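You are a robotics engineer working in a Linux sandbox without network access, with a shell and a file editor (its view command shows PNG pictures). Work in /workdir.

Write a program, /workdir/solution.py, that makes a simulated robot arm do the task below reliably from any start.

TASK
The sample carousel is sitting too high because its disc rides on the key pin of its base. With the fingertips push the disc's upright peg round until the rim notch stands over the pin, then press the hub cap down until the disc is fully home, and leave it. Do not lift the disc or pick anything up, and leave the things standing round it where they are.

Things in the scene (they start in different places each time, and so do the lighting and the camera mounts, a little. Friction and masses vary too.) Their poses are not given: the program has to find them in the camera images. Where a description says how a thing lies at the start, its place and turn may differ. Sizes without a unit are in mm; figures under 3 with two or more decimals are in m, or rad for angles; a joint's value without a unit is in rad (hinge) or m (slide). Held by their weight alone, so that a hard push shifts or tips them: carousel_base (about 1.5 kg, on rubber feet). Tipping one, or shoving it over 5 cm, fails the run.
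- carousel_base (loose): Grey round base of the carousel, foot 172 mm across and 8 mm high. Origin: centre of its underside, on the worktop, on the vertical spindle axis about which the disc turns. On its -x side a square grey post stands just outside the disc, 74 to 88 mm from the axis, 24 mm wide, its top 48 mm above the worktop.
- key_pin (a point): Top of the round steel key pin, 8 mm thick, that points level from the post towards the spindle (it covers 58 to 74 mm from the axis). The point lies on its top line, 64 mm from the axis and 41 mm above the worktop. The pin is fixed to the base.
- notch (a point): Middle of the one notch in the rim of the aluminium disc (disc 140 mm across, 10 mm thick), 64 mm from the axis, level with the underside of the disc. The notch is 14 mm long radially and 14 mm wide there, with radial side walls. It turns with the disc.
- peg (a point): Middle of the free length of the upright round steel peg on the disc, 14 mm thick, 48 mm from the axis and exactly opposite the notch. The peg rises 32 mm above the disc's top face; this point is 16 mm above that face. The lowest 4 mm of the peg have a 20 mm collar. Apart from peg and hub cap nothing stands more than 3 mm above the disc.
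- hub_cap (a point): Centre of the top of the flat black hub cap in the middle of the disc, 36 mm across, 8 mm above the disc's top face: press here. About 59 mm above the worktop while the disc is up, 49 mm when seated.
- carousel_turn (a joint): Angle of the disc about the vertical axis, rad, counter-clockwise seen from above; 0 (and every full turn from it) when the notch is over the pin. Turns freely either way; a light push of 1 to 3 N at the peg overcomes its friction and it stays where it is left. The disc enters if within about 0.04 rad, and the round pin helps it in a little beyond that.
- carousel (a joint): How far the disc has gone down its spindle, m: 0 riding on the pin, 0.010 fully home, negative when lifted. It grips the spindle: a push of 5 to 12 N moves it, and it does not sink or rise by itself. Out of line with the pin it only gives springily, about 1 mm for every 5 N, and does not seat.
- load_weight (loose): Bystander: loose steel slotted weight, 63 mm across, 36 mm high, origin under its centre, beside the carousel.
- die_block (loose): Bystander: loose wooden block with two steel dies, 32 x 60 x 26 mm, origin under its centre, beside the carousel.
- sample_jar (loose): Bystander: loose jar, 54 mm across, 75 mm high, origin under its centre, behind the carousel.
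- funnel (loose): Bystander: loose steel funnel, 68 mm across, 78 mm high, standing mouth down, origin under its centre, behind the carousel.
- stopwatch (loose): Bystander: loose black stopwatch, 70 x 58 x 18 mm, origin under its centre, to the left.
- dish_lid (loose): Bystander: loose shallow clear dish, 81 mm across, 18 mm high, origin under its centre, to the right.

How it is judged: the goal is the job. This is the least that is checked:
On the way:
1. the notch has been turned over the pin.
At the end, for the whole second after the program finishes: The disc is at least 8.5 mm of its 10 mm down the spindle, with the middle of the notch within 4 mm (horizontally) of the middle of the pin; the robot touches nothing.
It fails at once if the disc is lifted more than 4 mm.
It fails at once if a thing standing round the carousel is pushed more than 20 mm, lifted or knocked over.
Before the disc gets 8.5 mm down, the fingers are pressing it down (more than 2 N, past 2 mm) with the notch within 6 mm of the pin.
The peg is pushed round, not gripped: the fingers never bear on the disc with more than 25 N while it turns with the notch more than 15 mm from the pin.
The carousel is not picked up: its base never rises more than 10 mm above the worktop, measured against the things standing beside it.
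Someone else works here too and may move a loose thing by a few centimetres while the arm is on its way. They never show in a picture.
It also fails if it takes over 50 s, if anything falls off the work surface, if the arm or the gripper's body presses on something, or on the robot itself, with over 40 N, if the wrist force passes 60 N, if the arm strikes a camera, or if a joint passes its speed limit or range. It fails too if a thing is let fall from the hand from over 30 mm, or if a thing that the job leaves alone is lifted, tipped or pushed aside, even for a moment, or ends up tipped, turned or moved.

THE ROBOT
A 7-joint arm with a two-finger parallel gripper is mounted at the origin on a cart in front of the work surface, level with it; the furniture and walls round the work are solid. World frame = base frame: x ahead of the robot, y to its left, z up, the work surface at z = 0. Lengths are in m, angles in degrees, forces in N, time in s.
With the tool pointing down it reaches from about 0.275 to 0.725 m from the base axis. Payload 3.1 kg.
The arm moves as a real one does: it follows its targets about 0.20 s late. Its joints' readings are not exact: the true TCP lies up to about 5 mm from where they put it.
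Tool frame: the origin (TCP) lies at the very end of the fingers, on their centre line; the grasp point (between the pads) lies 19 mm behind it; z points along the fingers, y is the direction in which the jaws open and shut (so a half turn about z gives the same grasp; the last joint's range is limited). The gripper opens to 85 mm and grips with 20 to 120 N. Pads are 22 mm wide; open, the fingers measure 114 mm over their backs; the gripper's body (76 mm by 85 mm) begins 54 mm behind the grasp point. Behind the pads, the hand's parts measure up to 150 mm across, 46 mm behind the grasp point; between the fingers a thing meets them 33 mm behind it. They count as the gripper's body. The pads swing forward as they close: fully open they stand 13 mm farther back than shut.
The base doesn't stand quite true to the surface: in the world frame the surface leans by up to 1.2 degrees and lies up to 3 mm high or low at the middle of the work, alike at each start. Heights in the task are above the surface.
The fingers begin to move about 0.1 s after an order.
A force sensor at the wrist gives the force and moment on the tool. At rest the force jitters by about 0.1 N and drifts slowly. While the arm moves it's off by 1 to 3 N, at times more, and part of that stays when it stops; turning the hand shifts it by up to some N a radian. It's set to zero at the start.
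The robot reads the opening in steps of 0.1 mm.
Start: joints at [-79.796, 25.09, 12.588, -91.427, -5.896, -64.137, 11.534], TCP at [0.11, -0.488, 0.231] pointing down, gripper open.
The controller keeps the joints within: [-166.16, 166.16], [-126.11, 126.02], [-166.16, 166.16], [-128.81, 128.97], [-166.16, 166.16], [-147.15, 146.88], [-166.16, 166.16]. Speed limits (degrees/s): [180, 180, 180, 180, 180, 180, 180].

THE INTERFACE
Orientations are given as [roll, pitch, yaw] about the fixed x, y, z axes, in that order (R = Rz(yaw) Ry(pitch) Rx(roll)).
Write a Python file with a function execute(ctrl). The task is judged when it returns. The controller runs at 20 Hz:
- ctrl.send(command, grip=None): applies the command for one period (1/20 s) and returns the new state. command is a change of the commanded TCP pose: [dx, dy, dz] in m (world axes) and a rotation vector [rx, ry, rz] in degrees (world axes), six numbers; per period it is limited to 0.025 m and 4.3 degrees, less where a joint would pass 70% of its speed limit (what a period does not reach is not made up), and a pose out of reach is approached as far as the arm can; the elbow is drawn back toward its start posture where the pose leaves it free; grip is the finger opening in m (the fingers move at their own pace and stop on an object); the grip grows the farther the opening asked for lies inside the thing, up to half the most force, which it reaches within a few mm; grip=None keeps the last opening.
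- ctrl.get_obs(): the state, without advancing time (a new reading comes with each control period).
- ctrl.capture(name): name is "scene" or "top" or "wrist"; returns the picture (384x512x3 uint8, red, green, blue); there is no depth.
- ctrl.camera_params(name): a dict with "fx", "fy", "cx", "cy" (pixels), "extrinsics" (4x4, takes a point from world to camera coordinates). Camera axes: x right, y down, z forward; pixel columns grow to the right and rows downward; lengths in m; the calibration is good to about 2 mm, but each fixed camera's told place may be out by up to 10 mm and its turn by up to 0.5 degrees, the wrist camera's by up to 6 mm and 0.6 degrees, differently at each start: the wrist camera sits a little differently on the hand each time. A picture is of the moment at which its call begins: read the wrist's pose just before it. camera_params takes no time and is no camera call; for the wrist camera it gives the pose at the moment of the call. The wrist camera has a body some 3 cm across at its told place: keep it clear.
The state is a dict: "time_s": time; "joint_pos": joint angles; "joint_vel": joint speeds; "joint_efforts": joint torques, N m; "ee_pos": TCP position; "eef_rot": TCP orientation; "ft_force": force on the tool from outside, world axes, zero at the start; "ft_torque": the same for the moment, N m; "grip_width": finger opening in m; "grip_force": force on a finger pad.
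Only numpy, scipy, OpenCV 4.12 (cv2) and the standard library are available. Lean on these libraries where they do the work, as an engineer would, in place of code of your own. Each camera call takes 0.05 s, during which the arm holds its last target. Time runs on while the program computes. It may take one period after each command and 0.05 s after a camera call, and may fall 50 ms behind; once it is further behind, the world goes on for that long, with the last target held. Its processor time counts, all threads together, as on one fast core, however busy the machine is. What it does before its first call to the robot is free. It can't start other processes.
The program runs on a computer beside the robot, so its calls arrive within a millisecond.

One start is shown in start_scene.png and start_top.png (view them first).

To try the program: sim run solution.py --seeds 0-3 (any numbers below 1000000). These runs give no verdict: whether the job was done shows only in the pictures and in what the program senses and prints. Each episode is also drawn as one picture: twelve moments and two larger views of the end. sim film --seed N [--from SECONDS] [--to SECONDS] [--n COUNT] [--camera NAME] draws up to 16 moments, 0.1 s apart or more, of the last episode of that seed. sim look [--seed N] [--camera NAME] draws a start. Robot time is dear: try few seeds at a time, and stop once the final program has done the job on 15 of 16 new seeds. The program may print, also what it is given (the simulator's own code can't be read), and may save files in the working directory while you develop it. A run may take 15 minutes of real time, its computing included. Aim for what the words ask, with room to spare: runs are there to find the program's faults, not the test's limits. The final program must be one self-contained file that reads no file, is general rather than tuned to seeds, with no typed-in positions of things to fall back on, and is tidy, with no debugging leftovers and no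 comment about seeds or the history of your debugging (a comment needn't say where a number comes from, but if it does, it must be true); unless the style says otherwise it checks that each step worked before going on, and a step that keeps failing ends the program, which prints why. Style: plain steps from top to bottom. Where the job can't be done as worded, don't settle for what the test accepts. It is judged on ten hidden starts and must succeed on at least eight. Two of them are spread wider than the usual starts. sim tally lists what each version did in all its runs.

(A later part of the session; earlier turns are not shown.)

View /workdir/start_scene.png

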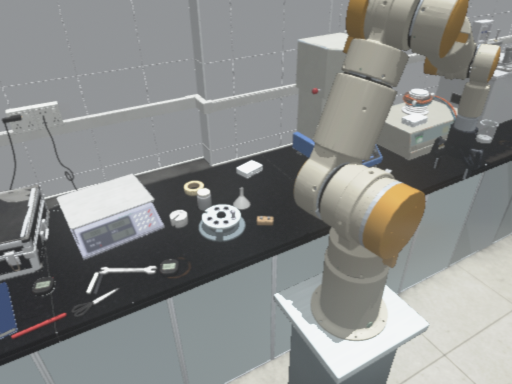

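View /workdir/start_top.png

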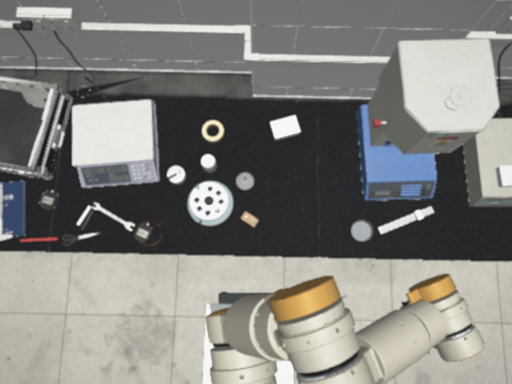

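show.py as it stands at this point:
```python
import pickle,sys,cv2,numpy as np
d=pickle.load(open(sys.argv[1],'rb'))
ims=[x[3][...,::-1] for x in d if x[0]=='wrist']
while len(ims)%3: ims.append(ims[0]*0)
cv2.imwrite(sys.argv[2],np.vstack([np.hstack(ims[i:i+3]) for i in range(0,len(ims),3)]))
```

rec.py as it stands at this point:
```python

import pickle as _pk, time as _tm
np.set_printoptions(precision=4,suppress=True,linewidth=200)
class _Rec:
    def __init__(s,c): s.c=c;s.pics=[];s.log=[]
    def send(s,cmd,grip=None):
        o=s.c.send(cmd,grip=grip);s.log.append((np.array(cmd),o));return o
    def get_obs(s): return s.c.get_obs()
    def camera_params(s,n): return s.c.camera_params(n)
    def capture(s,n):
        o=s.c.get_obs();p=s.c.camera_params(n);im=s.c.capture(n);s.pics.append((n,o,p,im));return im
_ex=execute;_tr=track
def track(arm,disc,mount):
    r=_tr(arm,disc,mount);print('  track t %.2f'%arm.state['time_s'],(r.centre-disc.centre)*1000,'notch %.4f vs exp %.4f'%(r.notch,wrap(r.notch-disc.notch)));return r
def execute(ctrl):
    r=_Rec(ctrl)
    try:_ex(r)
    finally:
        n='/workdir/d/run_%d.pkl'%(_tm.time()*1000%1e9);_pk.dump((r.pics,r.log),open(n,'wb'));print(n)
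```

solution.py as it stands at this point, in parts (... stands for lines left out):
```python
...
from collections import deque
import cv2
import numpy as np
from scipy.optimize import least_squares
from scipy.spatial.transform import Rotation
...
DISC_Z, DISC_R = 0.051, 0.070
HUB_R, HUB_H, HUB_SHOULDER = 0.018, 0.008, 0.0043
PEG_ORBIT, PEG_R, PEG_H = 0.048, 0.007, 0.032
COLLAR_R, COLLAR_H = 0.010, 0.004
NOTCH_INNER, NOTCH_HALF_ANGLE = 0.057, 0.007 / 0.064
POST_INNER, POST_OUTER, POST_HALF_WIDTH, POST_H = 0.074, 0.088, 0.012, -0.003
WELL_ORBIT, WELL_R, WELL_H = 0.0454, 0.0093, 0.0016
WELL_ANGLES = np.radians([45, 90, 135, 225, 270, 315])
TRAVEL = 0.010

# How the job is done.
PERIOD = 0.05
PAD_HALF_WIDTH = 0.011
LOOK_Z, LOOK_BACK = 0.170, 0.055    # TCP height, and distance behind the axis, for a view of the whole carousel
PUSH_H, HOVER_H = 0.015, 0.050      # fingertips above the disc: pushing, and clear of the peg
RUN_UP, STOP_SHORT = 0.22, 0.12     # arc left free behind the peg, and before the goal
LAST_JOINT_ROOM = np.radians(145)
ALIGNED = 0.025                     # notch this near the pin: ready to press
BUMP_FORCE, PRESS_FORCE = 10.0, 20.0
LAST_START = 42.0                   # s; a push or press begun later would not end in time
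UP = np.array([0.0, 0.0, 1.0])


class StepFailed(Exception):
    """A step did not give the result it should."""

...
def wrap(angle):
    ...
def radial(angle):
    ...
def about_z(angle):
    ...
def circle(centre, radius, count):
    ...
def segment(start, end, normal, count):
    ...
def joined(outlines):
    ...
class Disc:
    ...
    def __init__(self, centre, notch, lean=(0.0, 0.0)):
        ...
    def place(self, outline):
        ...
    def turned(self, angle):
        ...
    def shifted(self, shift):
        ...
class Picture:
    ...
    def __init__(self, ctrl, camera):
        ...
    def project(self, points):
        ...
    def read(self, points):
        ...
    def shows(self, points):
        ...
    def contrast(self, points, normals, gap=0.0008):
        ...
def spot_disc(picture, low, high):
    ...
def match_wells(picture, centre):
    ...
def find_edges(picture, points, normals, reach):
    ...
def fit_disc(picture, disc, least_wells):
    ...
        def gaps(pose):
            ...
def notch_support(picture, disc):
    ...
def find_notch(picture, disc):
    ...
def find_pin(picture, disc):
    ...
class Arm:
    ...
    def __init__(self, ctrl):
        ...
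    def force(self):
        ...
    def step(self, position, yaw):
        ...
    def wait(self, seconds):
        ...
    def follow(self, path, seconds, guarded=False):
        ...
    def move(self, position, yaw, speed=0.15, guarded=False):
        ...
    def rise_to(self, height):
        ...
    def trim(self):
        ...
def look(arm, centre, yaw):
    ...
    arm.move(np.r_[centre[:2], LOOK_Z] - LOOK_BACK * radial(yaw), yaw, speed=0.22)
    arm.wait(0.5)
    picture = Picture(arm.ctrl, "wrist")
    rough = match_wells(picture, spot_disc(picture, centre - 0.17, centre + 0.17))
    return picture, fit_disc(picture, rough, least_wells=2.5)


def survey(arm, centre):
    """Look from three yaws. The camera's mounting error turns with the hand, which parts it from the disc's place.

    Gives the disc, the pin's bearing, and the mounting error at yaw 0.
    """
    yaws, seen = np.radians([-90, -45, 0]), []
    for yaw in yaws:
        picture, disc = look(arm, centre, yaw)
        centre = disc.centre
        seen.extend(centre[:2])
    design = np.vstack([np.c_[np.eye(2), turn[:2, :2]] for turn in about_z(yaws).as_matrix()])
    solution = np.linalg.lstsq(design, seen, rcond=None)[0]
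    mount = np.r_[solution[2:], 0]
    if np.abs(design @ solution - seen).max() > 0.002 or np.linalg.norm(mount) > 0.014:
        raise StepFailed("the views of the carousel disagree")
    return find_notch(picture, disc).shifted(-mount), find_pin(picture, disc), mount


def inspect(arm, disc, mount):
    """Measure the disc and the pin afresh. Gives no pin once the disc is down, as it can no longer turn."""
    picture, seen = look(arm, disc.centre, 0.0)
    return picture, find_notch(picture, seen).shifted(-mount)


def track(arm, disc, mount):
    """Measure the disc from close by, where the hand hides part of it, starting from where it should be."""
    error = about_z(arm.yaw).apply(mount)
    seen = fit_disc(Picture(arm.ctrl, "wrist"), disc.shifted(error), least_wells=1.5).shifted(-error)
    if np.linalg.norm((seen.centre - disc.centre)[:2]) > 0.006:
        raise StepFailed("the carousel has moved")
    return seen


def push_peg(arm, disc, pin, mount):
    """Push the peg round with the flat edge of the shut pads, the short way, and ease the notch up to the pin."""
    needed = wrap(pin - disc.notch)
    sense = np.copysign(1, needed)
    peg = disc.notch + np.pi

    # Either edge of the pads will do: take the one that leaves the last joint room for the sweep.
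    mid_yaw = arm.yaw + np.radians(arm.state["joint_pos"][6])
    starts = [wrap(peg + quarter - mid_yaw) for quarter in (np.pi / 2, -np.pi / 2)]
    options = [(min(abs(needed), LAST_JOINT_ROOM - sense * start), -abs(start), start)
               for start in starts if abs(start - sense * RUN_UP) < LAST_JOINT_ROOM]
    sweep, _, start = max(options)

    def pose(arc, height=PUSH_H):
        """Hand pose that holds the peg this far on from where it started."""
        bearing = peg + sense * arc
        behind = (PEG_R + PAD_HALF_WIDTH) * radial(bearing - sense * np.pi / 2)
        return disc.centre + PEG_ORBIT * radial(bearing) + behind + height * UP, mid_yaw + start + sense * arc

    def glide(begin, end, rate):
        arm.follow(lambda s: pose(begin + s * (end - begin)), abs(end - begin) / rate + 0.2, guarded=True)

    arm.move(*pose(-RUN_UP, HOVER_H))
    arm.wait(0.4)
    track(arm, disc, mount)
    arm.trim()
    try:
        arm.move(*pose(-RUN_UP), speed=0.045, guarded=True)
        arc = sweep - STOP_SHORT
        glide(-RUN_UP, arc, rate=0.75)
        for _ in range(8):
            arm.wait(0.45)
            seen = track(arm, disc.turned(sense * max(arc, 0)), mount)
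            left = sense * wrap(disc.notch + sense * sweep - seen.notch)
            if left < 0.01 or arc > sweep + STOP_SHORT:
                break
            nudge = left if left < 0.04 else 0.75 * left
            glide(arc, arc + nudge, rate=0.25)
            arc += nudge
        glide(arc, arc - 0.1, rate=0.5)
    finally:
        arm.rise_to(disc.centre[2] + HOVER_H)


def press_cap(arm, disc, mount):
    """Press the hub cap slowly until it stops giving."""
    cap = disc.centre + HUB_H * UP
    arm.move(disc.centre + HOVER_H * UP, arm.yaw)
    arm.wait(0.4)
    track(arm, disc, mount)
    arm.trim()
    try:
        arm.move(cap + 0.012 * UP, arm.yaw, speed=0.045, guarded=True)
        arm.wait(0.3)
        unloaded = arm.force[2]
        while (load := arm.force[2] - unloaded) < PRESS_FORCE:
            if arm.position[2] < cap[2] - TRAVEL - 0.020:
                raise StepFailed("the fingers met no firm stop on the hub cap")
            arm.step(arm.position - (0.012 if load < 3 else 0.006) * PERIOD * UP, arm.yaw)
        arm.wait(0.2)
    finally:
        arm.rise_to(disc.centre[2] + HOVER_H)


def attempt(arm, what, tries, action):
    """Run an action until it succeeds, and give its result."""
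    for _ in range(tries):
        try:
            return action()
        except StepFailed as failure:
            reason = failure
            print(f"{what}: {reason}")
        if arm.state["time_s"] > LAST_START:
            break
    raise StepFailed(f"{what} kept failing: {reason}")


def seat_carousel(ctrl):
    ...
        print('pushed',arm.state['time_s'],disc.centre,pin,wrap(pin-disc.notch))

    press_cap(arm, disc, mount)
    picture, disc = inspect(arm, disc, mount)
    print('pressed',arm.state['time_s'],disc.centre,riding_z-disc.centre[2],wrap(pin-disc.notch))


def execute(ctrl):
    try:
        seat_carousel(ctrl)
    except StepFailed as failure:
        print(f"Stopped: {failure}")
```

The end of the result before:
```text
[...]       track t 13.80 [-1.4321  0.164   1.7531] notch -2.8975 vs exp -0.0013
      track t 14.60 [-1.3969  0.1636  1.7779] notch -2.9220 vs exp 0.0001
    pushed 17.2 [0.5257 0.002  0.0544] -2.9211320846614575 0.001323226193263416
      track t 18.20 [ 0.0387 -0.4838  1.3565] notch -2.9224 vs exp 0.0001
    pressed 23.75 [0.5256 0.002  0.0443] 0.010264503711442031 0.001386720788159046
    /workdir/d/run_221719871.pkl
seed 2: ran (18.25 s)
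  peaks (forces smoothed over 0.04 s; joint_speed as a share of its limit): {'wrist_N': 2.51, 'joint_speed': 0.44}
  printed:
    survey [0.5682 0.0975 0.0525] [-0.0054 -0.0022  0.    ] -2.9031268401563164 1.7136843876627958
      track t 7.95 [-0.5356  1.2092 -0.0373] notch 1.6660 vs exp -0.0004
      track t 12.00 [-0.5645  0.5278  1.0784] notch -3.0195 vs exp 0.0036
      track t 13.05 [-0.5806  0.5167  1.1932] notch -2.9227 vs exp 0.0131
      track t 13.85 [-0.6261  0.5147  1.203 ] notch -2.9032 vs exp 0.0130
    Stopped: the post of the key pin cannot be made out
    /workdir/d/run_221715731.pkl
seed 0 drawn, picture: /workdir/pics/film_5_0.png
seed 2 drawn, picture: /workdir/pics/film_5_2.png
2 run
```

```bash
cd /workdir; cat > show.py <<'E'
import pickle,sys,cv2,numpy as np
d=pickle.load(open(sys.argv[1],'rb'))[0]
ims=[x[3][...,::-1] for x in d if x[0]=='wrist']
while len(ims)%4: ims.append(ims[0]*0)
cv2.imwrite(sys.argv[2],np.vstack([np.hstack(ims[i:i+4]) for i in range(0,len(ims),4)]))
E
python3 show.py d/run_221715731.pkl m.png; python3 show.py d/run_221719871.pkl m2.png
cat > log.py <<'E'
import pickle,sys,numpy as np
np.set_printoptions(precision=1,suppress=True,linewidth=200)
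l=pickle.load(open(sys.argv[1],'rb'))[1]
c=np.cumsum([x[0] for x in l],0)
for k,(cmd,o) in enumerate(l):
    if float(sys.argv[2])<=o['time_s']<=float(sys.argv[3]) and k%int(sys.argv[4])==0: print('%.2f'%o['time_s'],c[k,:3]*1000+l[0][1]['ee_pos']*1000,o['ee_pos']*1000,o['ft_force'],'%.0f'%o['joint_pos'][6])
E
python3 log.py d/run_221719871.pkl 8 15 4;python3 log.py d/run_221719871.pkl 19 22.6 1
```

View /workdir/m.png

View /workdir/m2.png

```text
8.10 [475.5   9.5 103.2] [474.2   7.1 108.4] [-4.7 -7.6  0.2] -37
8.30 [476.6  11.   99.3] [475.2   8.6 106.4] [-4.7 -8.1 -0. ] -38
8.50 [476.6  11.   89.7] [476.    9.6 101.9] [-4.8 -7.9  0.2] -38
8.70 [476.6  11.   76.8] [475.9   9.8  92. ] [-4.9 -8.3  0.2] -39
8.90 [476.6  11.   67.3] [475.5  10.1  79.7] [-5.1 -8.2 -0.2] -39
9.10 [476.6  11.3  65.8] [475.8   9.5  71.7] [-5.1 -8.  -0.2] -39
9.30 [477.   13.7  65.8] [476.2  10.2  70.1] [-5.  -8.2 -0.1] -39
9.50 [478.   18.2  65.8] [476.9  13.   69.9] [-5.5 -7.9 -0.1] -37
9.70 [480.2  24.2  65.8] [479.2  18.1  69.7] [-5.4 -7.5 -0.1] -33
9.90 [483.8  31.3  65.8] [481.6  23.8  69.6] [-6.9 -7.9  0.1] -27
10.10 [489.2  38.5  65.8] [485.5  30.8  69.6] [-6.  -8.   0.6] -19
10.30 [496.6  45.3  65.8] [490.8  38.   69.4] [-6.8 -7.2  0.8] -10
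10.50 [505.6  50.7  65.8] [498.   44.7  69.2] [-7.  -5.9  1.1] -0
10.70 [515.7  54.2  65.8] [506.8  50.1  69. ] [-6.5 -4.7  1.2] 10
10.90 [526.3  55.5  65.8] [516.7  53.6  68.8] [-6.4 -3.5  0.5] 21
11.10 [536.5  54.7  65.8] [527.   55.1  68.6] [-6.4 -2.6  0.4] 31
11.30 [545.7  52.2  65.8] [537.   54.5  68.4] [-6.  -1.3  1. ] 41
11.50 [553.4  48.5  65.8] [546.1  52.1  68.2] [-4.9 -0.2 -0.4] 51
11.70 [559.3  44.4  65.8] [553.4  50.3  68. ] [-4.2 -0.2  0.3] 59
11.90 [563.4  40.7  65.8] [559.   49.   67.9] [-2.9  0.5  0.3] 66
12.10 [565.9  38.2  65.8] [563.4  45.3  68.1] [-1.5  1.7 -0.3] 72
12.30 [566.7  37.2  65.8] [565.8  42.2  68.3] [-0.2  2.8  0.1] 76
12.50 [566.7  37.2  65.8] [566.8  38.1  67. ] [-0.6  1.8  1.1] 78
12.70 [566.7  37.2  65.8] [565.8  36.3  68.4] [-0.4  1.7 -1. ] 79
12.95 [567.2  36.5  65.8] [565.1  35.7  69.6] [-0.1  1.9 -1. ] 80
13.15 [568.7  34.6  65.8] [566.   34.6  69.5] [-1.1  1.1 -1. ] 81
13.35 [569.6  33.4  65.8] [567.4  32.8  69.3] [-1.   1.2  0.6] 84
13.55 [569.6  33.4  65.8] [569.4  32.2  69.9] [-1.2  1.2 -0.5] 85
13.75 [569.6  33.4  65.8] [569.3  32.2  69.9] [-0.3  1.4  0. ] 86
14.00 [570.   32.9  65.8] [569.3  32.1  69.9] [0.5 1.8 0.4] 87
14.20 [570.3  32.3  65.8] [569.7  31.5  69.8] [0.8 2.  0.7] 88
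14.40 [570.3  32.3  65.8] [569.6  31.   69.7] [0.9 1.7 0.3] 89
14.60 [570.3  32.3  65.8] [569.6  30.9  69.7] [0.5 1.9 0.5] 89
14.85 [568.9  34.4  65.8] [569.5  31.   69.7] [0.4 0.8 0. ] 90
19.00 [526.6   3.3  70. ] [527.7   2.7  83. ] [-5.9 -3.4 -0.1] 17
19.05 [526.6   3.3  69.5] [526.8   2.8  79.9] [-5.7 -3.1 -0.1] 17
19.10 [526.6   3.3  69.5] [526.2   2.7  77.5] [-5.7 -2.9 -0.2] 17
19.15 [526.6   3.3  69.5] [525.9   2.7  75.8] [-5.7 -3.  -0.1] 17
19.20 [526.6   3.3  69.5] [525.9   2.6  74.8] [-5.8 -2.9  0. ] 17
19.25 [526.6   3.3  69.5] [526.    2.4  74.3] [-5.8 -2.7  0.1] 17
19.30 [526.6   3.3  69.5] [526.    2.2  74. ] [-6.  -2.8  0.1] 17
19.35 [526.6   3.3  69.5] [525.9   1.9  73.9] [-5.7 -2.8 -0.1] 17
19.40 [526.6   3.3  68.9] [525.8   1.7  73.7] [-5.9 -3.1 -0.1] 17
19.45 [526.6   3.3  68.3] [525.7   1.5  73.6] [-5.9 -2.7  0.3] 17
19.50 [526.6   3.3  67.7] [525.6   1.2  73.3] [-5.7 -2.8  0.2] 17
19.55 [526.6   3.3  67.1] [525.4   1.1  72.8] [-5.6 -3.  -0.1] 17
19.60 [526.6   3.3  66.5] [525.1   1.2  72.2] [-5.4 -2.7  0.1] 17
19.65 [526.6   3.3  65.9] [524.8   1.4  71.5] [-5.7 -2.6  0.2] 17
19.70 [526.6   3.3  65.3] [524.5   1.5  70.8] [-5.5 -2.8 -0.2] 17
19.75 [526.6   3.3  64.7] [524.3   1.5  70.1] [-6.  -3.   0.1] 17
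19.80 [526.6   3.3  64.1] [524.6   1.6  69.6] [-5.8 -2.5  0.1] 17
19.85 [526.6   3.3  63.5] [525.1   1.7  69.2] [-5.8 -3.   0. ] 16
19.90 [526.6   3.3  62.9] [525.4   1.7  68.7] [-6.  -2.8  0.1] 16
19.95 [526.6   3.3  62.3] [525.6   1.8  68.2] [-5.8 -3.1  0.3] 16
20.00 [526.6   3.3  61.7] [525.6   1.8  67.7] [-5.6 -2.8  0.1] 16
20.05 [526.6   3.3  61.1] [525.7   1.8  67.1] [-5.9 -2.9 -0.1] 16
20.10 [526.6   3.3  60.5] [525.7   1.9  66.5] [-5.7 -3.   0.2] 16
20.15 [526.6   3.3  59.9] [525.8   1.9  65.9] [-5.5 -3.1  0.4] 16
20.20 [526.6   3.3  59.3] [525.9   1.9  65.3] [-5.6 -3.   0.3] 16
20.25 [526.6   3.3  58.7] [525.9   1.9  64.8] [-5.7 -2.8  0.1] 16
20.30 [526.6   3.3  58.1] [525.9   1.9  64.2] [-5.7 -2.8  0.3] 16
20.35 [526.6   3.3  57.5] [525.9   1.9  63.6] [-5.7 -2.8  0.2] 16
20.40 [526.6   3.3  56.9] [526.    1.9  63. ] [-6.3 -2.8  6. ] 16
20.45 [526.6   3.3  56.6] [526.    1.8  62.9] [-8.4 -1.2 11.8] 16
20.50 [526.6   3.3  56.3] [526.1   1.8  62.6] [-8.5 -1.9 11.7] 16
20.55 [526.6   3.3  56. ] [526.1   1.8  62.1] [-8.9 -1.5 11.5] 16
20.60 [526.6   3.3  55.7] [526.1   1.8  61.7] [-8.5 -1.9 11.8] 16
20.65 [526.6   3.3  55.4] [526.1   1.8  61.3] [-8.5 -1.5 11.7] 16
20.70 [526.6   3.3  55.1] [526.1   1.8  60.9] [-8.5 -1.6 11.5] 16
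20.75 [526.6   3.3  54.8] [526.1   1.8  60.6] [-8.7 -1.6 11.7] 16
20.80 [526.6   3.3  54.5] [526.1   1.8  60.3] [-8.6 -1.7 11.8] 16
20.85 [526.6   3.3  54.2] [526.1   1.8  60. ] [-8.8 -1.8 12. ] 16
20.90 [526.6   3.3  53.9] [526.1   1.8  59.7] [-8.6 -1.7 11.6] 16
20.95 [526.6   3.3  53.6] [526.1   1.8  59.4] [-8.8 -1.5 11.8] 16
21.00 [526.6   3.3  53.3] [526.1   1.8  59.1] [-8.9 -1.7 11.8] 16
21.05 [526.6   3.3  53. ] [526.1   1.8  58.8] [-8.8 -1.6 11.8] 16
21.10 [526.6   3.3  52.7] [526.1   1.8  58.4] [-8.8 -1.5 11.9] 16
21.15 [526.6   3.3  52.4] [526.1   1.8  58.1] [-8.6 -1.4 11.7] 16
21.20 [526.6   3.3  52.1] [526.1   1.8  57.8] [-8.7 -1.5 11.9] 16
21.25 [526.6   3.3  51.8] [526.1   1.8  57.5] [-8.6 -1.6 11.7] 16
21.30 [526.6   3.3  51.5] [526.1   1.9  57.2] [-8.7 -1.3 11.6] 16
21.35 [526.6   3.3  51.2] [526.1   1.9  56.9] [-8.8 -1.7 11.8] 16
21.40 [526.6   3.3  50.9] [526.1   1.9  56.6] [-8.6 -1.3 11.8] 16
21.45 [526.6   3.3  50.6] [526.1   1.9  56.3] [-8.5 -1.6 11.8] 16
21.50 [526.6   3.3  50.3] [526.1   1.9  56. ] [-8.8 -1.5 11.6] 16
21.55 [526.6   3.3  50. ] [526.1   1.9  55.7] [-9.1 -1.3 11.6] 16
21.60 [526.6   3.3  49.7] [526.1   1.9  55.4] [-8.5 -1.7 11.8] 16
21.65 [526.6   3.3  49.4] [526.1   1.9  55.1] [-8.6 -1.3 11.7] 16
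21.70 [526.6   3.3  49.1] [526.1   1.9  54.8] [-8.8 -1.7 11.6] 16
21.75 [526.6   3.3  48.8] [526.1   1.9  54.5] [-8.7 -1.1 11.5] 16
21.80 [526.6   3.3  48.5] [526.1   1.9  54.2] [-8.5 -1.6 11.7] 16
21.85 [526.6   3.3  48.2] [526.1   1.9  53.9] [-8.4 -1.6 11.9] 16
21.90 [526.6   3.3  47.9] [526.1   1.9  53.6] [-8.7 -1.5 11.8] 15
21.95 [526.6   3.3  47.6] [526.1   1.9  53.3] [-8.7 -1.6 11.7] 15
22.00 [526.6   3.3  47.3] [526.1   1.9  53. ] [-8.8 -1.5 11.9] 15
22.05 [526.6   3.3  47. ] [526.1   1.8  52.9] [-10.   -1.   16.7] 15
22.10 [526.6   3.3  46.7] [526.2   1.8  52.8] [-10.7  -0.8  20.1] 15
22.15 [526.6   3.3  46.7] [526.2   1.8  52.8] [-11.8   0.1  22.9] 15
22.20 [526.6   3.3  46.7] [526.2   1.8  52.7] [-12.3   0.1  26.4] 15
22.25 [526.6   3.3  46.7] [526.2   1.8  52.7] [-13.    0.3  27.9] 15
22.30 [526.6   3.3  46.7] [526.2   1.8  52.6] [-13.3   0.6  29.3] 15
22.35 [526.6   3.3  47.9] [526.2   1.8  52.6] [-13.4   0.8  29.9] 15
22.40 [526.6   3.3  51.3] [526.2   1.8  52.6] [-13.5   0.4  29.1] 15
22.45 [526.6   3.3  56.3] [526.2   1.8  52.7] [-13.4  -0.3  28.1] 15
22.50 [526.6   3.3  62.6] [526.2   1.9  52.7] [-13.7  -1.3  26.8] 15
22.55 [526.6   3.3  69.5] [526.   2.  53.] [-6.5 -4.   3.6] 15
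22.60 [526.6   3.3  76.7] [524.7   2.2  54.6] [-6.3 -2.4 -1.5] 15
```

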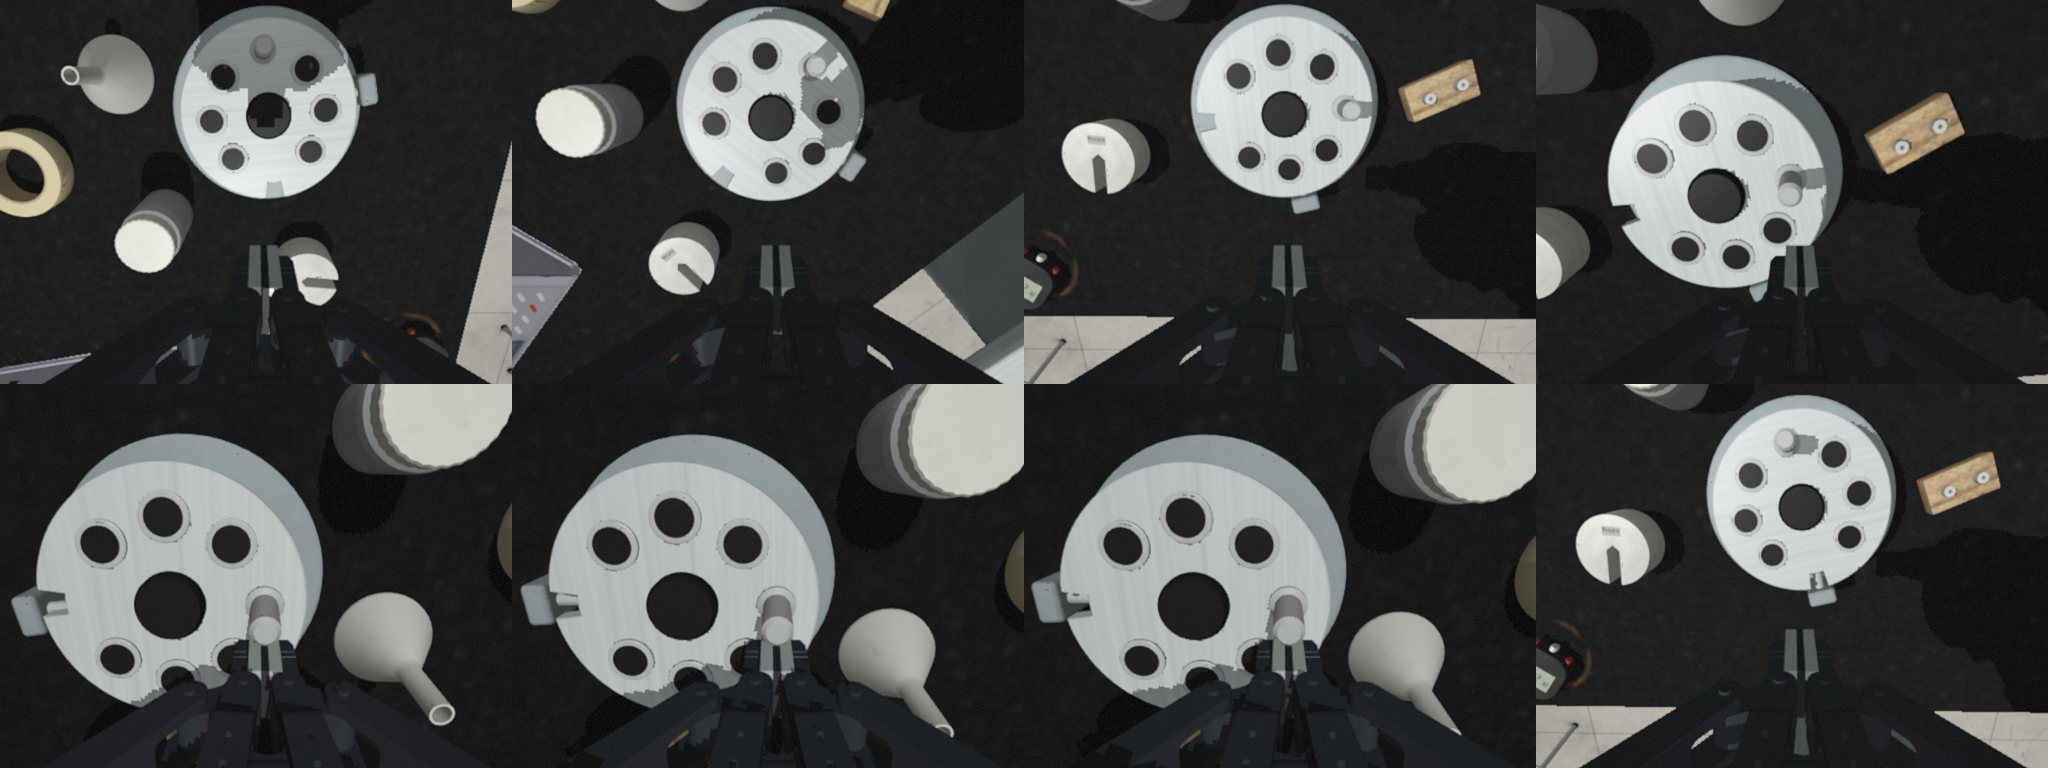

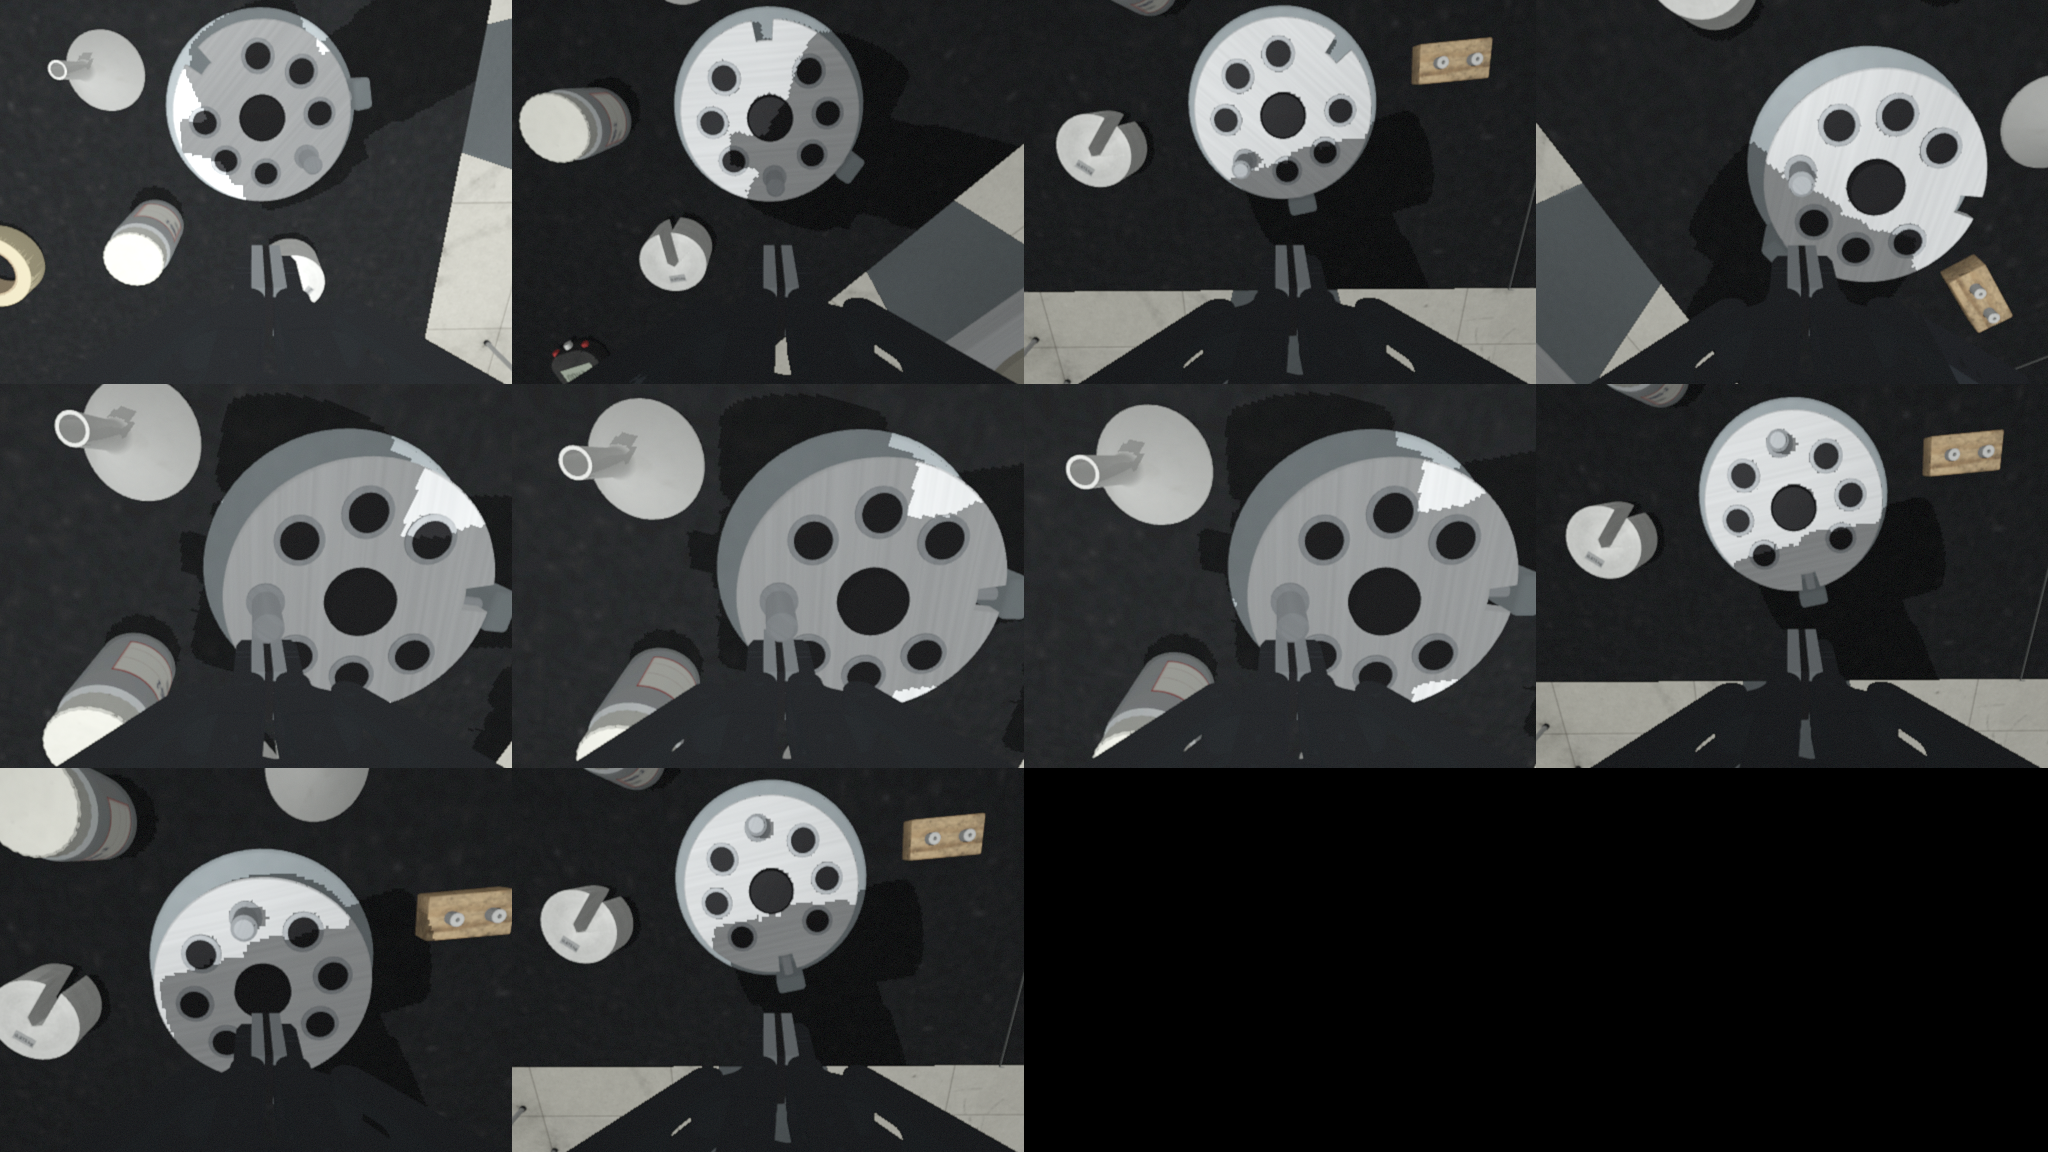

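```bash
cd /workdir; python3 - <<'E'
s=open('solution.py').read()
a=s.index("def survey(");b=s.index("def push_peg(")
s=s[:a]+'''class Carousel:
    """What is known of the carousel: the disc's pose, the pin's bearing, and how far the disc has gone down."""

    def __init__(self, arm, centre):
        """Look from three yaws. The camera's mounting error turns with the hand, and so can be solved for."""
        yaws, centres = np.radians([-90, -45, 0]), []
        for yaw in yaws:
            picture, seen = look(arm, centre, yaw)
            centre = seen.centre
            centres.extend(centre[:2])
        design = np.vstack([np.c_[np.eye(2), turn[:2, :2]] for turn in about_z(yaws).as_matrix()])
        solution = np.linalg.lstsq(design, centres, rcond=None)[0]
        self.mount_error = np.r_[solution[2:], 0]
        if np.abs(design @ solution - centres).max() > 0.002 or np.linalg.norm(self.mount_error) > 0.014:
            raise StepFailed("the views of the carousel disagree")
        self.riding_z = centre[2]
        self.update(picture, seen)

    def update(self, picture, seen):
        """Take in a view from above at yaw 0."""
        self.drop = self.riding_z - seen.centre[2]
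        if self.drop < ENTERED:
            seen = find_notch(picture, seen)
            self.pin = find_pin(picture, seen)
        self.disc = seen.shifted(-self.mount_error)

    def measure(self, arm):
        self.update(*look(arm, self.disc.centre, 0.0))

    def track(self, arm, turned=0.0):
        """Bearing of the notch seen from close by, given about how far the disc has turned since it was measured."""
        expected = self.disc.turned(turned).shifted(about_z(arm.yaw).apply(self.mount_error))
        seen = fit_disc(Picture(arm.ctrl, "wrist"), expected, least_wells=1.5)
        if np.linalg.norm((seen.centre - expected.centre)[:2]) > 0.006:
            raise StepFailed("the carousel has moved")
        return seen.notch

    @property
    def turn_needed(self):
        return wrap(self.pin - self.disc.notch)

    @property
    def in_line(self):
        return self.drop >= ENTERED or abs(self.turn_needed) <= ALIGNED


'''+s[b:]
s=s.replace('''def push_peg(arm, disc, pin, mount):''','def push_peg(arm, carousel):')
s=s.replace('''    needed = wrap(pin - disc.notch)
    sense''','''    disc, needed = carousel.disc, carousel.turn_needed
    sense''')
s=s.replace("    track(arm, disc, mount)\n","    carousel.track(arm)\n")
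s=s.replace('''            seen = track(arm, disc.turned(sense * max(arc, 0)), mount)
            left = sense * wrap(disc.notch + sense * sweep - seen.notch)
''','''            left = sense * wrap(disc.notch + sense * sweep - carousel.track(arm, sense * max(arc, 0)))
''')
s=s.replace('''def press_cap(arm, disc, mount):
    """Press the hub cap slowly until it stops giving."""
''','''def press_cap(arm, carousel):
    """Press the hub cap slowly until it stops giving."""
    disc = carousel.disc
''')
s=s.replace("        arm.wait(0.2)\n","        arm.wait(0.1)\n")
s=s.replace("10.0, 20.0","10.0, 18.0")
s=s.replace("LAST_START = 42.0                   # s; a push or press begun later would not end in time","LAST_RETRY = 40.0                   # s; a retry begun later would not end in time").replace("LAST_START","LAST_RETRY")
s=s.replace("BUMP_FORCE, PRESS","ENTERED, HOME = 0.003, 0.009        # disc this far down: the pin is in the notch, the disc is seated\nBUMP_FORCE, PRESS")
a=s.index("def attempt(")
s=s[:a]+'''def line_up(arm, carousel):
    """Turn the notch over the pin, unless it is there already, and check it from above."""
    if carousel.in_line:
        return
    try:
        push_peg(arm, carousel)
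    finally:
        carousel.measure(arm)
    if not carousel.in_line:
        raise StepFailed(f"the notch is {carousel.turn_needed:+.3f} rad from the pin")


def seat(arm, carousel):
    """Press the disc home, lining it up again first if need be, and check its height from above."""
    line_up(arm, carousel)
    try:
        press_cap(arm, carousel)
    finally:
        carousel.measure(arm)
    if carousel.drop < HOME:
        raise StepFailed(f"the disc is only {1000 * carousel.drop:.1f} mm down")


def attempt(arm, what, action, tries=4):
    """Run a step until it succeeds, and give its result."""
    for _ in range(tries):
        try:
            return action()
        except StepFailed as failure:
            print(f"{what}: {failure}")
        if arm.state["time_s"] > LAST_RETRY:
            raise StepFailed(f"no time is left for {what} again")
    raise StepFailed(f"{what} failed {tries} times")


def execute(ctrl):
    arm = Arm(ctrl)
    try:
        # 1. Find the carousel on the worktop.
        rough = attempt(arm, "finding the carousel", lambda: spot_disc(Picture(ctrl, "top"), *WORKTOP))

        # 2. Measure the disc, the notch and the pin from above.
        carousel = attempt(arm, "measuring the carousel", lambda: Carousel(arm, rough))
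        print(f"The disc has to turn {carousel.turn_needed:+.3f} rad.")

        # 3. Push the peg round until the notch is over the pin.
        attempt(arm, "turning the disc", lambda: line_up(arm, carousel))
        print(f"The notch is {carousel.turn_needed:+.3f} rad from the pin.")

        # 4. Press the disc home. The check of its height leaves the hand clear above it.
        attempt(arm, "pressing the disc home", lambda: seat(arm, carousel))
        print(f"Done: the disc is {1000 * carousel.drop:.1f} mm down.")
    except StepFailed as failure:
        print(f"Stopped: {failure}.")
'''
s=s.replace("PERIOD = 0.05\n","PERIOD = 0.05\nWORKTOP = (0.2, -0.5), (0.9, 0.6)   # corners of the area that is searched\n")
open('solution.py','w').write(s)
r=open('rec.py').read()
a=r.index("_ex=execute");b=r.index("def execute")
r=r[:a]+'''_ex=execute;_tr=Carousel.track;_up=Carousel.update
def _track(s,arm,turned=0.0):
    r=_tr(s,arm,turned);print('  track t %.2f'%arm.state['time_s'],'to pin %.4f vs exp %.4f'%(wrap(s.pin-r),wrap(r-s.disc.notch-turned)));return r
def _update(s,p,seen):
    _up(s,p,seen);print('  upd',s.disc.centre,'mount',s.mount_error[:2],'pin %.3f'%wrap(s.pin-np.pi),'support %.2f %.2f'%(notch_support(p,seen),notch_support(p,seen.turned(np.pi))))
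Carousel.track=_track;Carousel.update=_update
'''+r[b:]
open('rec.py','w').write(r)
E
cat solution.py rec.py > dev.py; sim run dev.py --seeds 2-7
```

```text
seed 2: ran (24.55 s)
  peaks (forces smoothed over 0.04 s; joint_speed as a share of its limit): {'wrist_N': 29.48, 'joint_speed': 0.44}
  printed:
      upd [0.5682 0.0975 0.0525] mount [-0.0054 -0.0022] pin 0.238 support 0.94 0.28
    The disc has to turn +1.714 rad.
      track t 7.95 to pin 1.7141 vs exp -0.0004
      track t 12.00 to pin 0.1164 vs exp 0.0036
      track t 13.05 to pin 0.0196 vs exp 0.0131
      track t 13.85 to pin 0.0001 vs exp 0.0130
      upd [0.5676 0.0976 0.0525] mount [-0.0054 -0.0022] pin 0.238 support 0.42 0.95
    The notch is -0.000 rad from the pin.
      track t 17.95 to pin -0.0002 vs exp 0.0001
      upd [0.5679 0.0975 0.0421] mount [-0.0054 -0.0022] pin 0.238 support 0.43 0.99
    Done: the disc is 10.4 mm down.
    /workdir/d/run_221800291.pkl
seed 3: ran (23.5 s)
  peaks (forces smoothed over 0.04 s; joint_speed as a share of its limit): {'wrist_N': 28.24, 'joint_speed': 0.44}
  printed:
      upd [0.5545 0.0334 0.0549] mount [-0.001  -0.0002] pin 0.027 support 0.45 1.00
    The disc has to turn -1.159 rad.
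      track t 7.65 to pin -1.1598 vs exp 0.0012
      track t 11.00 to pin -0.1334 vs exp 0.0134
      track t 12.10 to pin -0.0230 vs exp 0.0030
      track t 12.90 to pin 0.0015 vs exp 0.0016
      upd [0.5544 0.0334 0.0548] mount [-0.001  -0.0002] pin 0.025 support 0.38 0.97
    The notch is -0.000 rad from the pin.
      track t 16.70 to pin -0.0006 vs exp 0.0004
      upd [0.5542 0.0335 0.0445] mount [-0.001  -0.0002] pin 0.025 support 0.37 0.99
    Done: the disc is 10.3 mm down.
    /workdir/d/run_221802382.pkl
seed 4: ran (22.75 s)
  peaks (forces smoothed over 0.04 s; joint_speed as a share of its limit): {'wrist_N': 32.64, 'joint_speed': 0.45}
  printed:
      upd [0.533  0.0576 0.0477] mount [-0.0006  0.0001] pin -0.050 support 1.00 0.25
    The disc has to turn +1.045 rad.
      track t 7.75 to pin 1.0466 vs exp -0.0012
      track t 10.95 to pin 0.1058 vs exp 0.0142
      track t 11.95 to pin 0.0252 vs exp 0.0154
      track t 12.75 to pin -0.0006 vs exp 0.0160
      upd [0.5326 0.0578 0.0479] mount [-0.0006  0.0001] pin -0.051 support 1.00 0.39
    The notch is -0.002 rad from the pin.
      track t 16.55 to pin -0.0024 vs exp 0.0004
      upd [0.5327 0.0577 0.0372] mount [-0.0006  0.0001] pin -0.051 support 1.00 0.46
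    Done: the disc is 10.6 mm down.
    /workdir/d/run_221805638.pkl
seed 5: ran (25.15 s)
  peaks (forces smoothed over 0.04 s; joint_speed as a share of its limit): {'wrist_N': 31.74, 'joint_speed': 0.44}
  printed:
      upd [0.5493 0.0712 0.0501] mount [ 0.0031 -0.0023] pin 0.414 support 0.99 0.31
    The disc has to turn +2.184 rad.
      track t 7.65 to pin 2.1825 vs exp 0.0012
      track t 12.35 to pin 0.1601 vs exp -0.0401
      track t 13.55 to pin 0.0307 vs exp -0.0308
      track t 14.35 to pin 0.0004 vs exp -0.0312
      upd [0.5487 0.0714 0.0502] mount [ 0.0031 -0.0023] pin 0.412 support 0.58 0.98
    The notch is -0.002 rad from the pin.
      track t 18.70 to pin -0.0023 vs exp 0.0004
      upd [0.549  0.0712 0.0396] mount [ 0.0031 -0.0023] pin 0.412 support 0.53 1.00
    Done: the disc is 10.5 mm down.
    /workdir/d/run_221806605.pkl
seed 6: ran (25.15 s)
  peaks (forces smoothed over 0.04 s; joint_speed as a share of its limit): {'wrist_N': 30.26, 'joint_speed': 0.44}
  printed:
      upd [0.5742 0.0389 0.0572] mount [-0.0014 -0.0018] pin -0.307 support 0.96 0.22
    The disc has to turn +2.008 rad.
      track t 8.10 to pin 2.0077 vs exp 0.0006
      track t 12.55 to pin 0.1513 vs exp -0.0313
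      track t 13.70 to pin 0.0315 vs exp -0.0250
      track t 14.55 to pin -0.0033 vs exp -0.0217
      upd [0.5738 0.0391 0.0573] mount [-0.0014 -0.0018] pin -0.308 support 0.95 0.34
    The notch is -0.004 rad from the pin.
      track t 18.10 to pin -0.0038 vs exp -0.0003
      upd [0.574  0.0389 0.0467] mount [-0.0014 -0.0018] pin -0.308 support 0.98 0.37
    Done: the disc is 10.5 mm down.
    /workdir/d/run_221829236.pkl
seed 7: ran (33.1 s)
  peaks (forces smoothed over 0.04 s; joint_speed as a share of its limit): {'wrist_N': 33.08, 'joint_speed': 0.45}
  printed:
      upd [0.488  0.0821 0.053 ] mount [-0.002   0.0014] pin -0.704 support 0.22 0.98
    The disc has to turn -2.168 rad.
      track t 7.60 to pin -2.1696 vs exp 0.0012
      track t 11.95 to pin -0.3574 vs exp -0.0030
      track t 13.00 to pin -0.2786 vs exp 0.0059
      track t 13.85 to pin -0.2419 vs exp 0.0073
      upd [0.488  0.0821 0.0529] mount [-0.002   0.0014] pin -0.704 support 1.00 0.42
    turning the disc: the notch is -0.240 rad from the pin
      track t 19.00 to pin -0.2423 vs exp 0.0021
      track t 21.10 to pin -0.1541 vs exp 0.0341
      track t 22.25 to pin -0.0337 vs exp 0.0294
      track t 23.10 to pin 0.0025 vs exp 0.0268
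      upd [0.4876 0.0822 0.053 ] mount [-0.002   0.0014] pin -0.704 support 1.00 0.37
    The notch is +0.009 rad from the pin.
      track t 26.45 to pin 0.0090 vs exp 0.0003
      upd [0.4877 0.0821 0.0427] mount [-0.002   0.0014] pin -0.704 support 0.99 0.39
    Done: the disc is 10.3 mm down.
    /workdir/d/run_221841630.pkl
seed 2 drawn, picture: /workdir/pics/film_11_2.png
seed 3 drawn, picture: /workdir/pics/film_11_3.png
seed 4 drawn, picture: /workdir/pics/film_11_4.png
seed 5 drawn, picture: /workdir/pics/film_11_5.png
seed 6 drawn, picture: /workdir/pics/film_11_6.png
seed 7 drawn, picture: /workdir/pics/film_11_7.png
6 run
```

```bash
cd /workdir; sed -i 's/else 0.006) \* PERIOD/else 0.004) * PERIOD/' solution.py
cat > off.py <<'E'
import pickle,glob,sys,numpy as np,solution as S
np.set_printoptions(precision=1,suppress=True,linewidth=200)
class C:
    def __init__(s,x): s.x=x
    def camera_params(s,n): return s.x[2]
    def get_obs(s): return s.x[1]
    def capture(s,n): return s.x[3]
if __name__=='__main__':
  for f in sorted(glob.glob('d/run*.pkl')):
    pics,log=pickle.load(open(f,'rb'))
    r=S.spot_disc(S.Picture(C(pics[0]),'top'),*S.WORKTOP)
    v=S.spot_disc(S.Picture(C(pics[3]),'wrist'),r-.17,r+.17)
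    J=np.array([o['joint_pos'] for _,o in log])
    print(f,r[:2]*1000,(v-r)[:2]*1000,np.abs(J).max(0))
E
python3 off.py
cat > inj.py <<'E'

_n={'m':0}
_init=Carousel.__init__;_meas=Carousel.measure
def _i(s,arm,centre):
    _init(s,arm,centre+np.array(SHIFT0))
    s.disc=s.disc.shifted(np.array(SHIFT1)); s.pin+=PINERR
def _m(s,arm):
    _meas(s,arm);_n['m']+=1
    if _n['m']==1: s.pin+=PINERR
    if _n['m']==2: s.disc=s.disc.shifted(np.array(SHIFT2))
Carousel.__init__=_i;Carousel.measure=_m
E
(cat solution.py rec.py inj.py; echo "SHIFT0=(0.02,0.05,0);SHIFT1=(-0.03,0.02,0);SHIFT2=(0.02,-0.025,0);PINERR=0") > devA.py
(cat solution.py rec.py inj.py; echo "SHIFT0=(-0.04,-0.04,0);SHIFT1=SHIFT2=(0,0,0);PINERR=0.12") > devB.py
sim run devA.py --seeds 8; sim run devB.py --seeds 9
```

View /workdir/pics/film_11_7.png

```text
d/run_221715731.pkl [574. 106.] [-10. -10.] [ 79.8  49.5  34.6 117.2  30.3  65.5 123.1]
d/run_221719871.pkl [528.   8.] [-6. -6.] [ 79.8  50.2  27.  115.8  18.4  64.1 113.1]
d/run_221800291.pkl [574. 106.] [-10. -10.] [ 79.8  49.5  34.6 117.2  30.3  65.5 123.1]
d/run_221802382.pkl [550.  28.] [4. 4.] [ 79.8  50.9  27.3 115.3  16.5  64.1 115.2]
d/run_221805638.pkl [520.  64.] [14. -6.] [ 79.8  45.5  28.6 119.   25.6  64.1 119.8]
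d/run_221806605.pkl [542.  72.] [10. -4.] [ 79.8  47.5  35.  117.8  30.7  64.1 120.3]
d/run_221829236.pkl [572.  40.] [ 0. -2.] [ 79.8  47.8  33.3 114.4  28.7  64.1 116.2]
d/run_221841630.pkl [488.  86.] [-2. -2.] [ 79.8  48.5  31.5 122.3  23.3  64.1 133.5]
seed 8: ran (35.25 s)
  peaks (forces smoothed over 0.04 s; joint_speed as a share of its limit): {'wrist_N': 25.14, 'joint_speed': 0.45}
  printed:
      upd [0.5033 0.106  0.054 ] mount [-0.0025  0.0009] pin 0.459 support 0.94 0.37
    The disc has to turn +1.341 rad.
      track t 7.95 to pin 1.3468 vs exp -0.0056
      upd [0.5031 0.106  0.0542] mount [-0.0025  0.0009] pin 0.453 support 0.95 0.40
    turning the disc: the disc is not where it was expected
      track t 15.75 to pin 1.3342 vs exp 0.0001
      track t 19.30 to pin 0.1668 vs exp -0.0468
      track t 20.50 to pin 0.0363 vs exp -0.0414
      track t 21.35 to pin 0.0001 vs exp -0.0415
      upd [0.5026 0.1061 0.054 ] mount [-0.0025  0.0009] pin 0.460 support 0.39 0.99
    The notch is +0.007 rad from the pin.
      upd [0.5025 0.1064 0.054 ] mount [-0.0025  0.0009] pin 0.466 support 0.41 0.98
    pressing the disc home: the disc is not where it was expected
      track t 27.80 to pin 0.0112 vs exp 0.0016
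      upd [0.5029 0.106  0.0436] mount [-0.0025  0.0009] pin 0.466 support 0.41 0.99
    Done: the disc is 10.4 mm down.
    /workdir/d/run_221918355.pkl
seed 8 drawn, picture: /workdir/pics/film_12_8.png
1 run
seed 9: ran (39.6 s)
  peaks (forces smoothed over 0.04 s; joint_speed as a share of its limit): {'wrist_N': 27.6, 'joint_speed': 0.45}
  printed:
      upd [0.5353 0.0505 0.0545] mount [-0.0002 -0.0034] pin 0.168 support 0.24 0.93
    The disc has to turn -1.732 rad.
      track t 7.50 to pin -1.7334 vs exp 0.0011
      track t 11.60 to pin -0.1334 vs exp 0.0134
      track t 12.70 to pin -0.0197 vs exp -0.0002
      track t 13.50 to pin -0.0053 vs exp 0.0050
      upd [0.5351 0.0505 0.0546] mount [-0.0002 -0.0034] pin 0.169 support 0.39 0.98
    The notch is -0.004 rad from the pin.
      track t 17.05 to pin -0.0048 vs exp 0.0004
      upd [0.535  0.0505 0.0526] mount [-0.0002 -0.0034] pin 0.169 support 0.40 0.98
    pressing the disc home: the disc is only 1.9 mm down
      track t 23.65 to pin -0.1259 vs exp 0.0017
      track t 25.60 to pin -0.1322 vs exp 0.0122
      track t 26.70 to pin -0.0408 vs exp 0.0199
      track t 27.50 to pin -0.0108 vs exp 0.0205
      track t 28.30 to pin 0.0011 vs exp 0.0194
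      upd [0.5347 0.0506 0.0527] mount [-0.0002 -0.0034] pin 0.168 support 0.40 0.96
      track t 32.55 to pin 0.0093 vs exp 0.0001
      upd [0.5351 0.0505 0.0441] mount [-0.0002 -0.0034] pin 0.168 support 0.42 0.98
    Done: the disc is 10.4 mm down.
    /workdir/d/run_221972449.pkl
seed 9 drawn, picture: /workdir/pics/film_13_9.png
1 run
```

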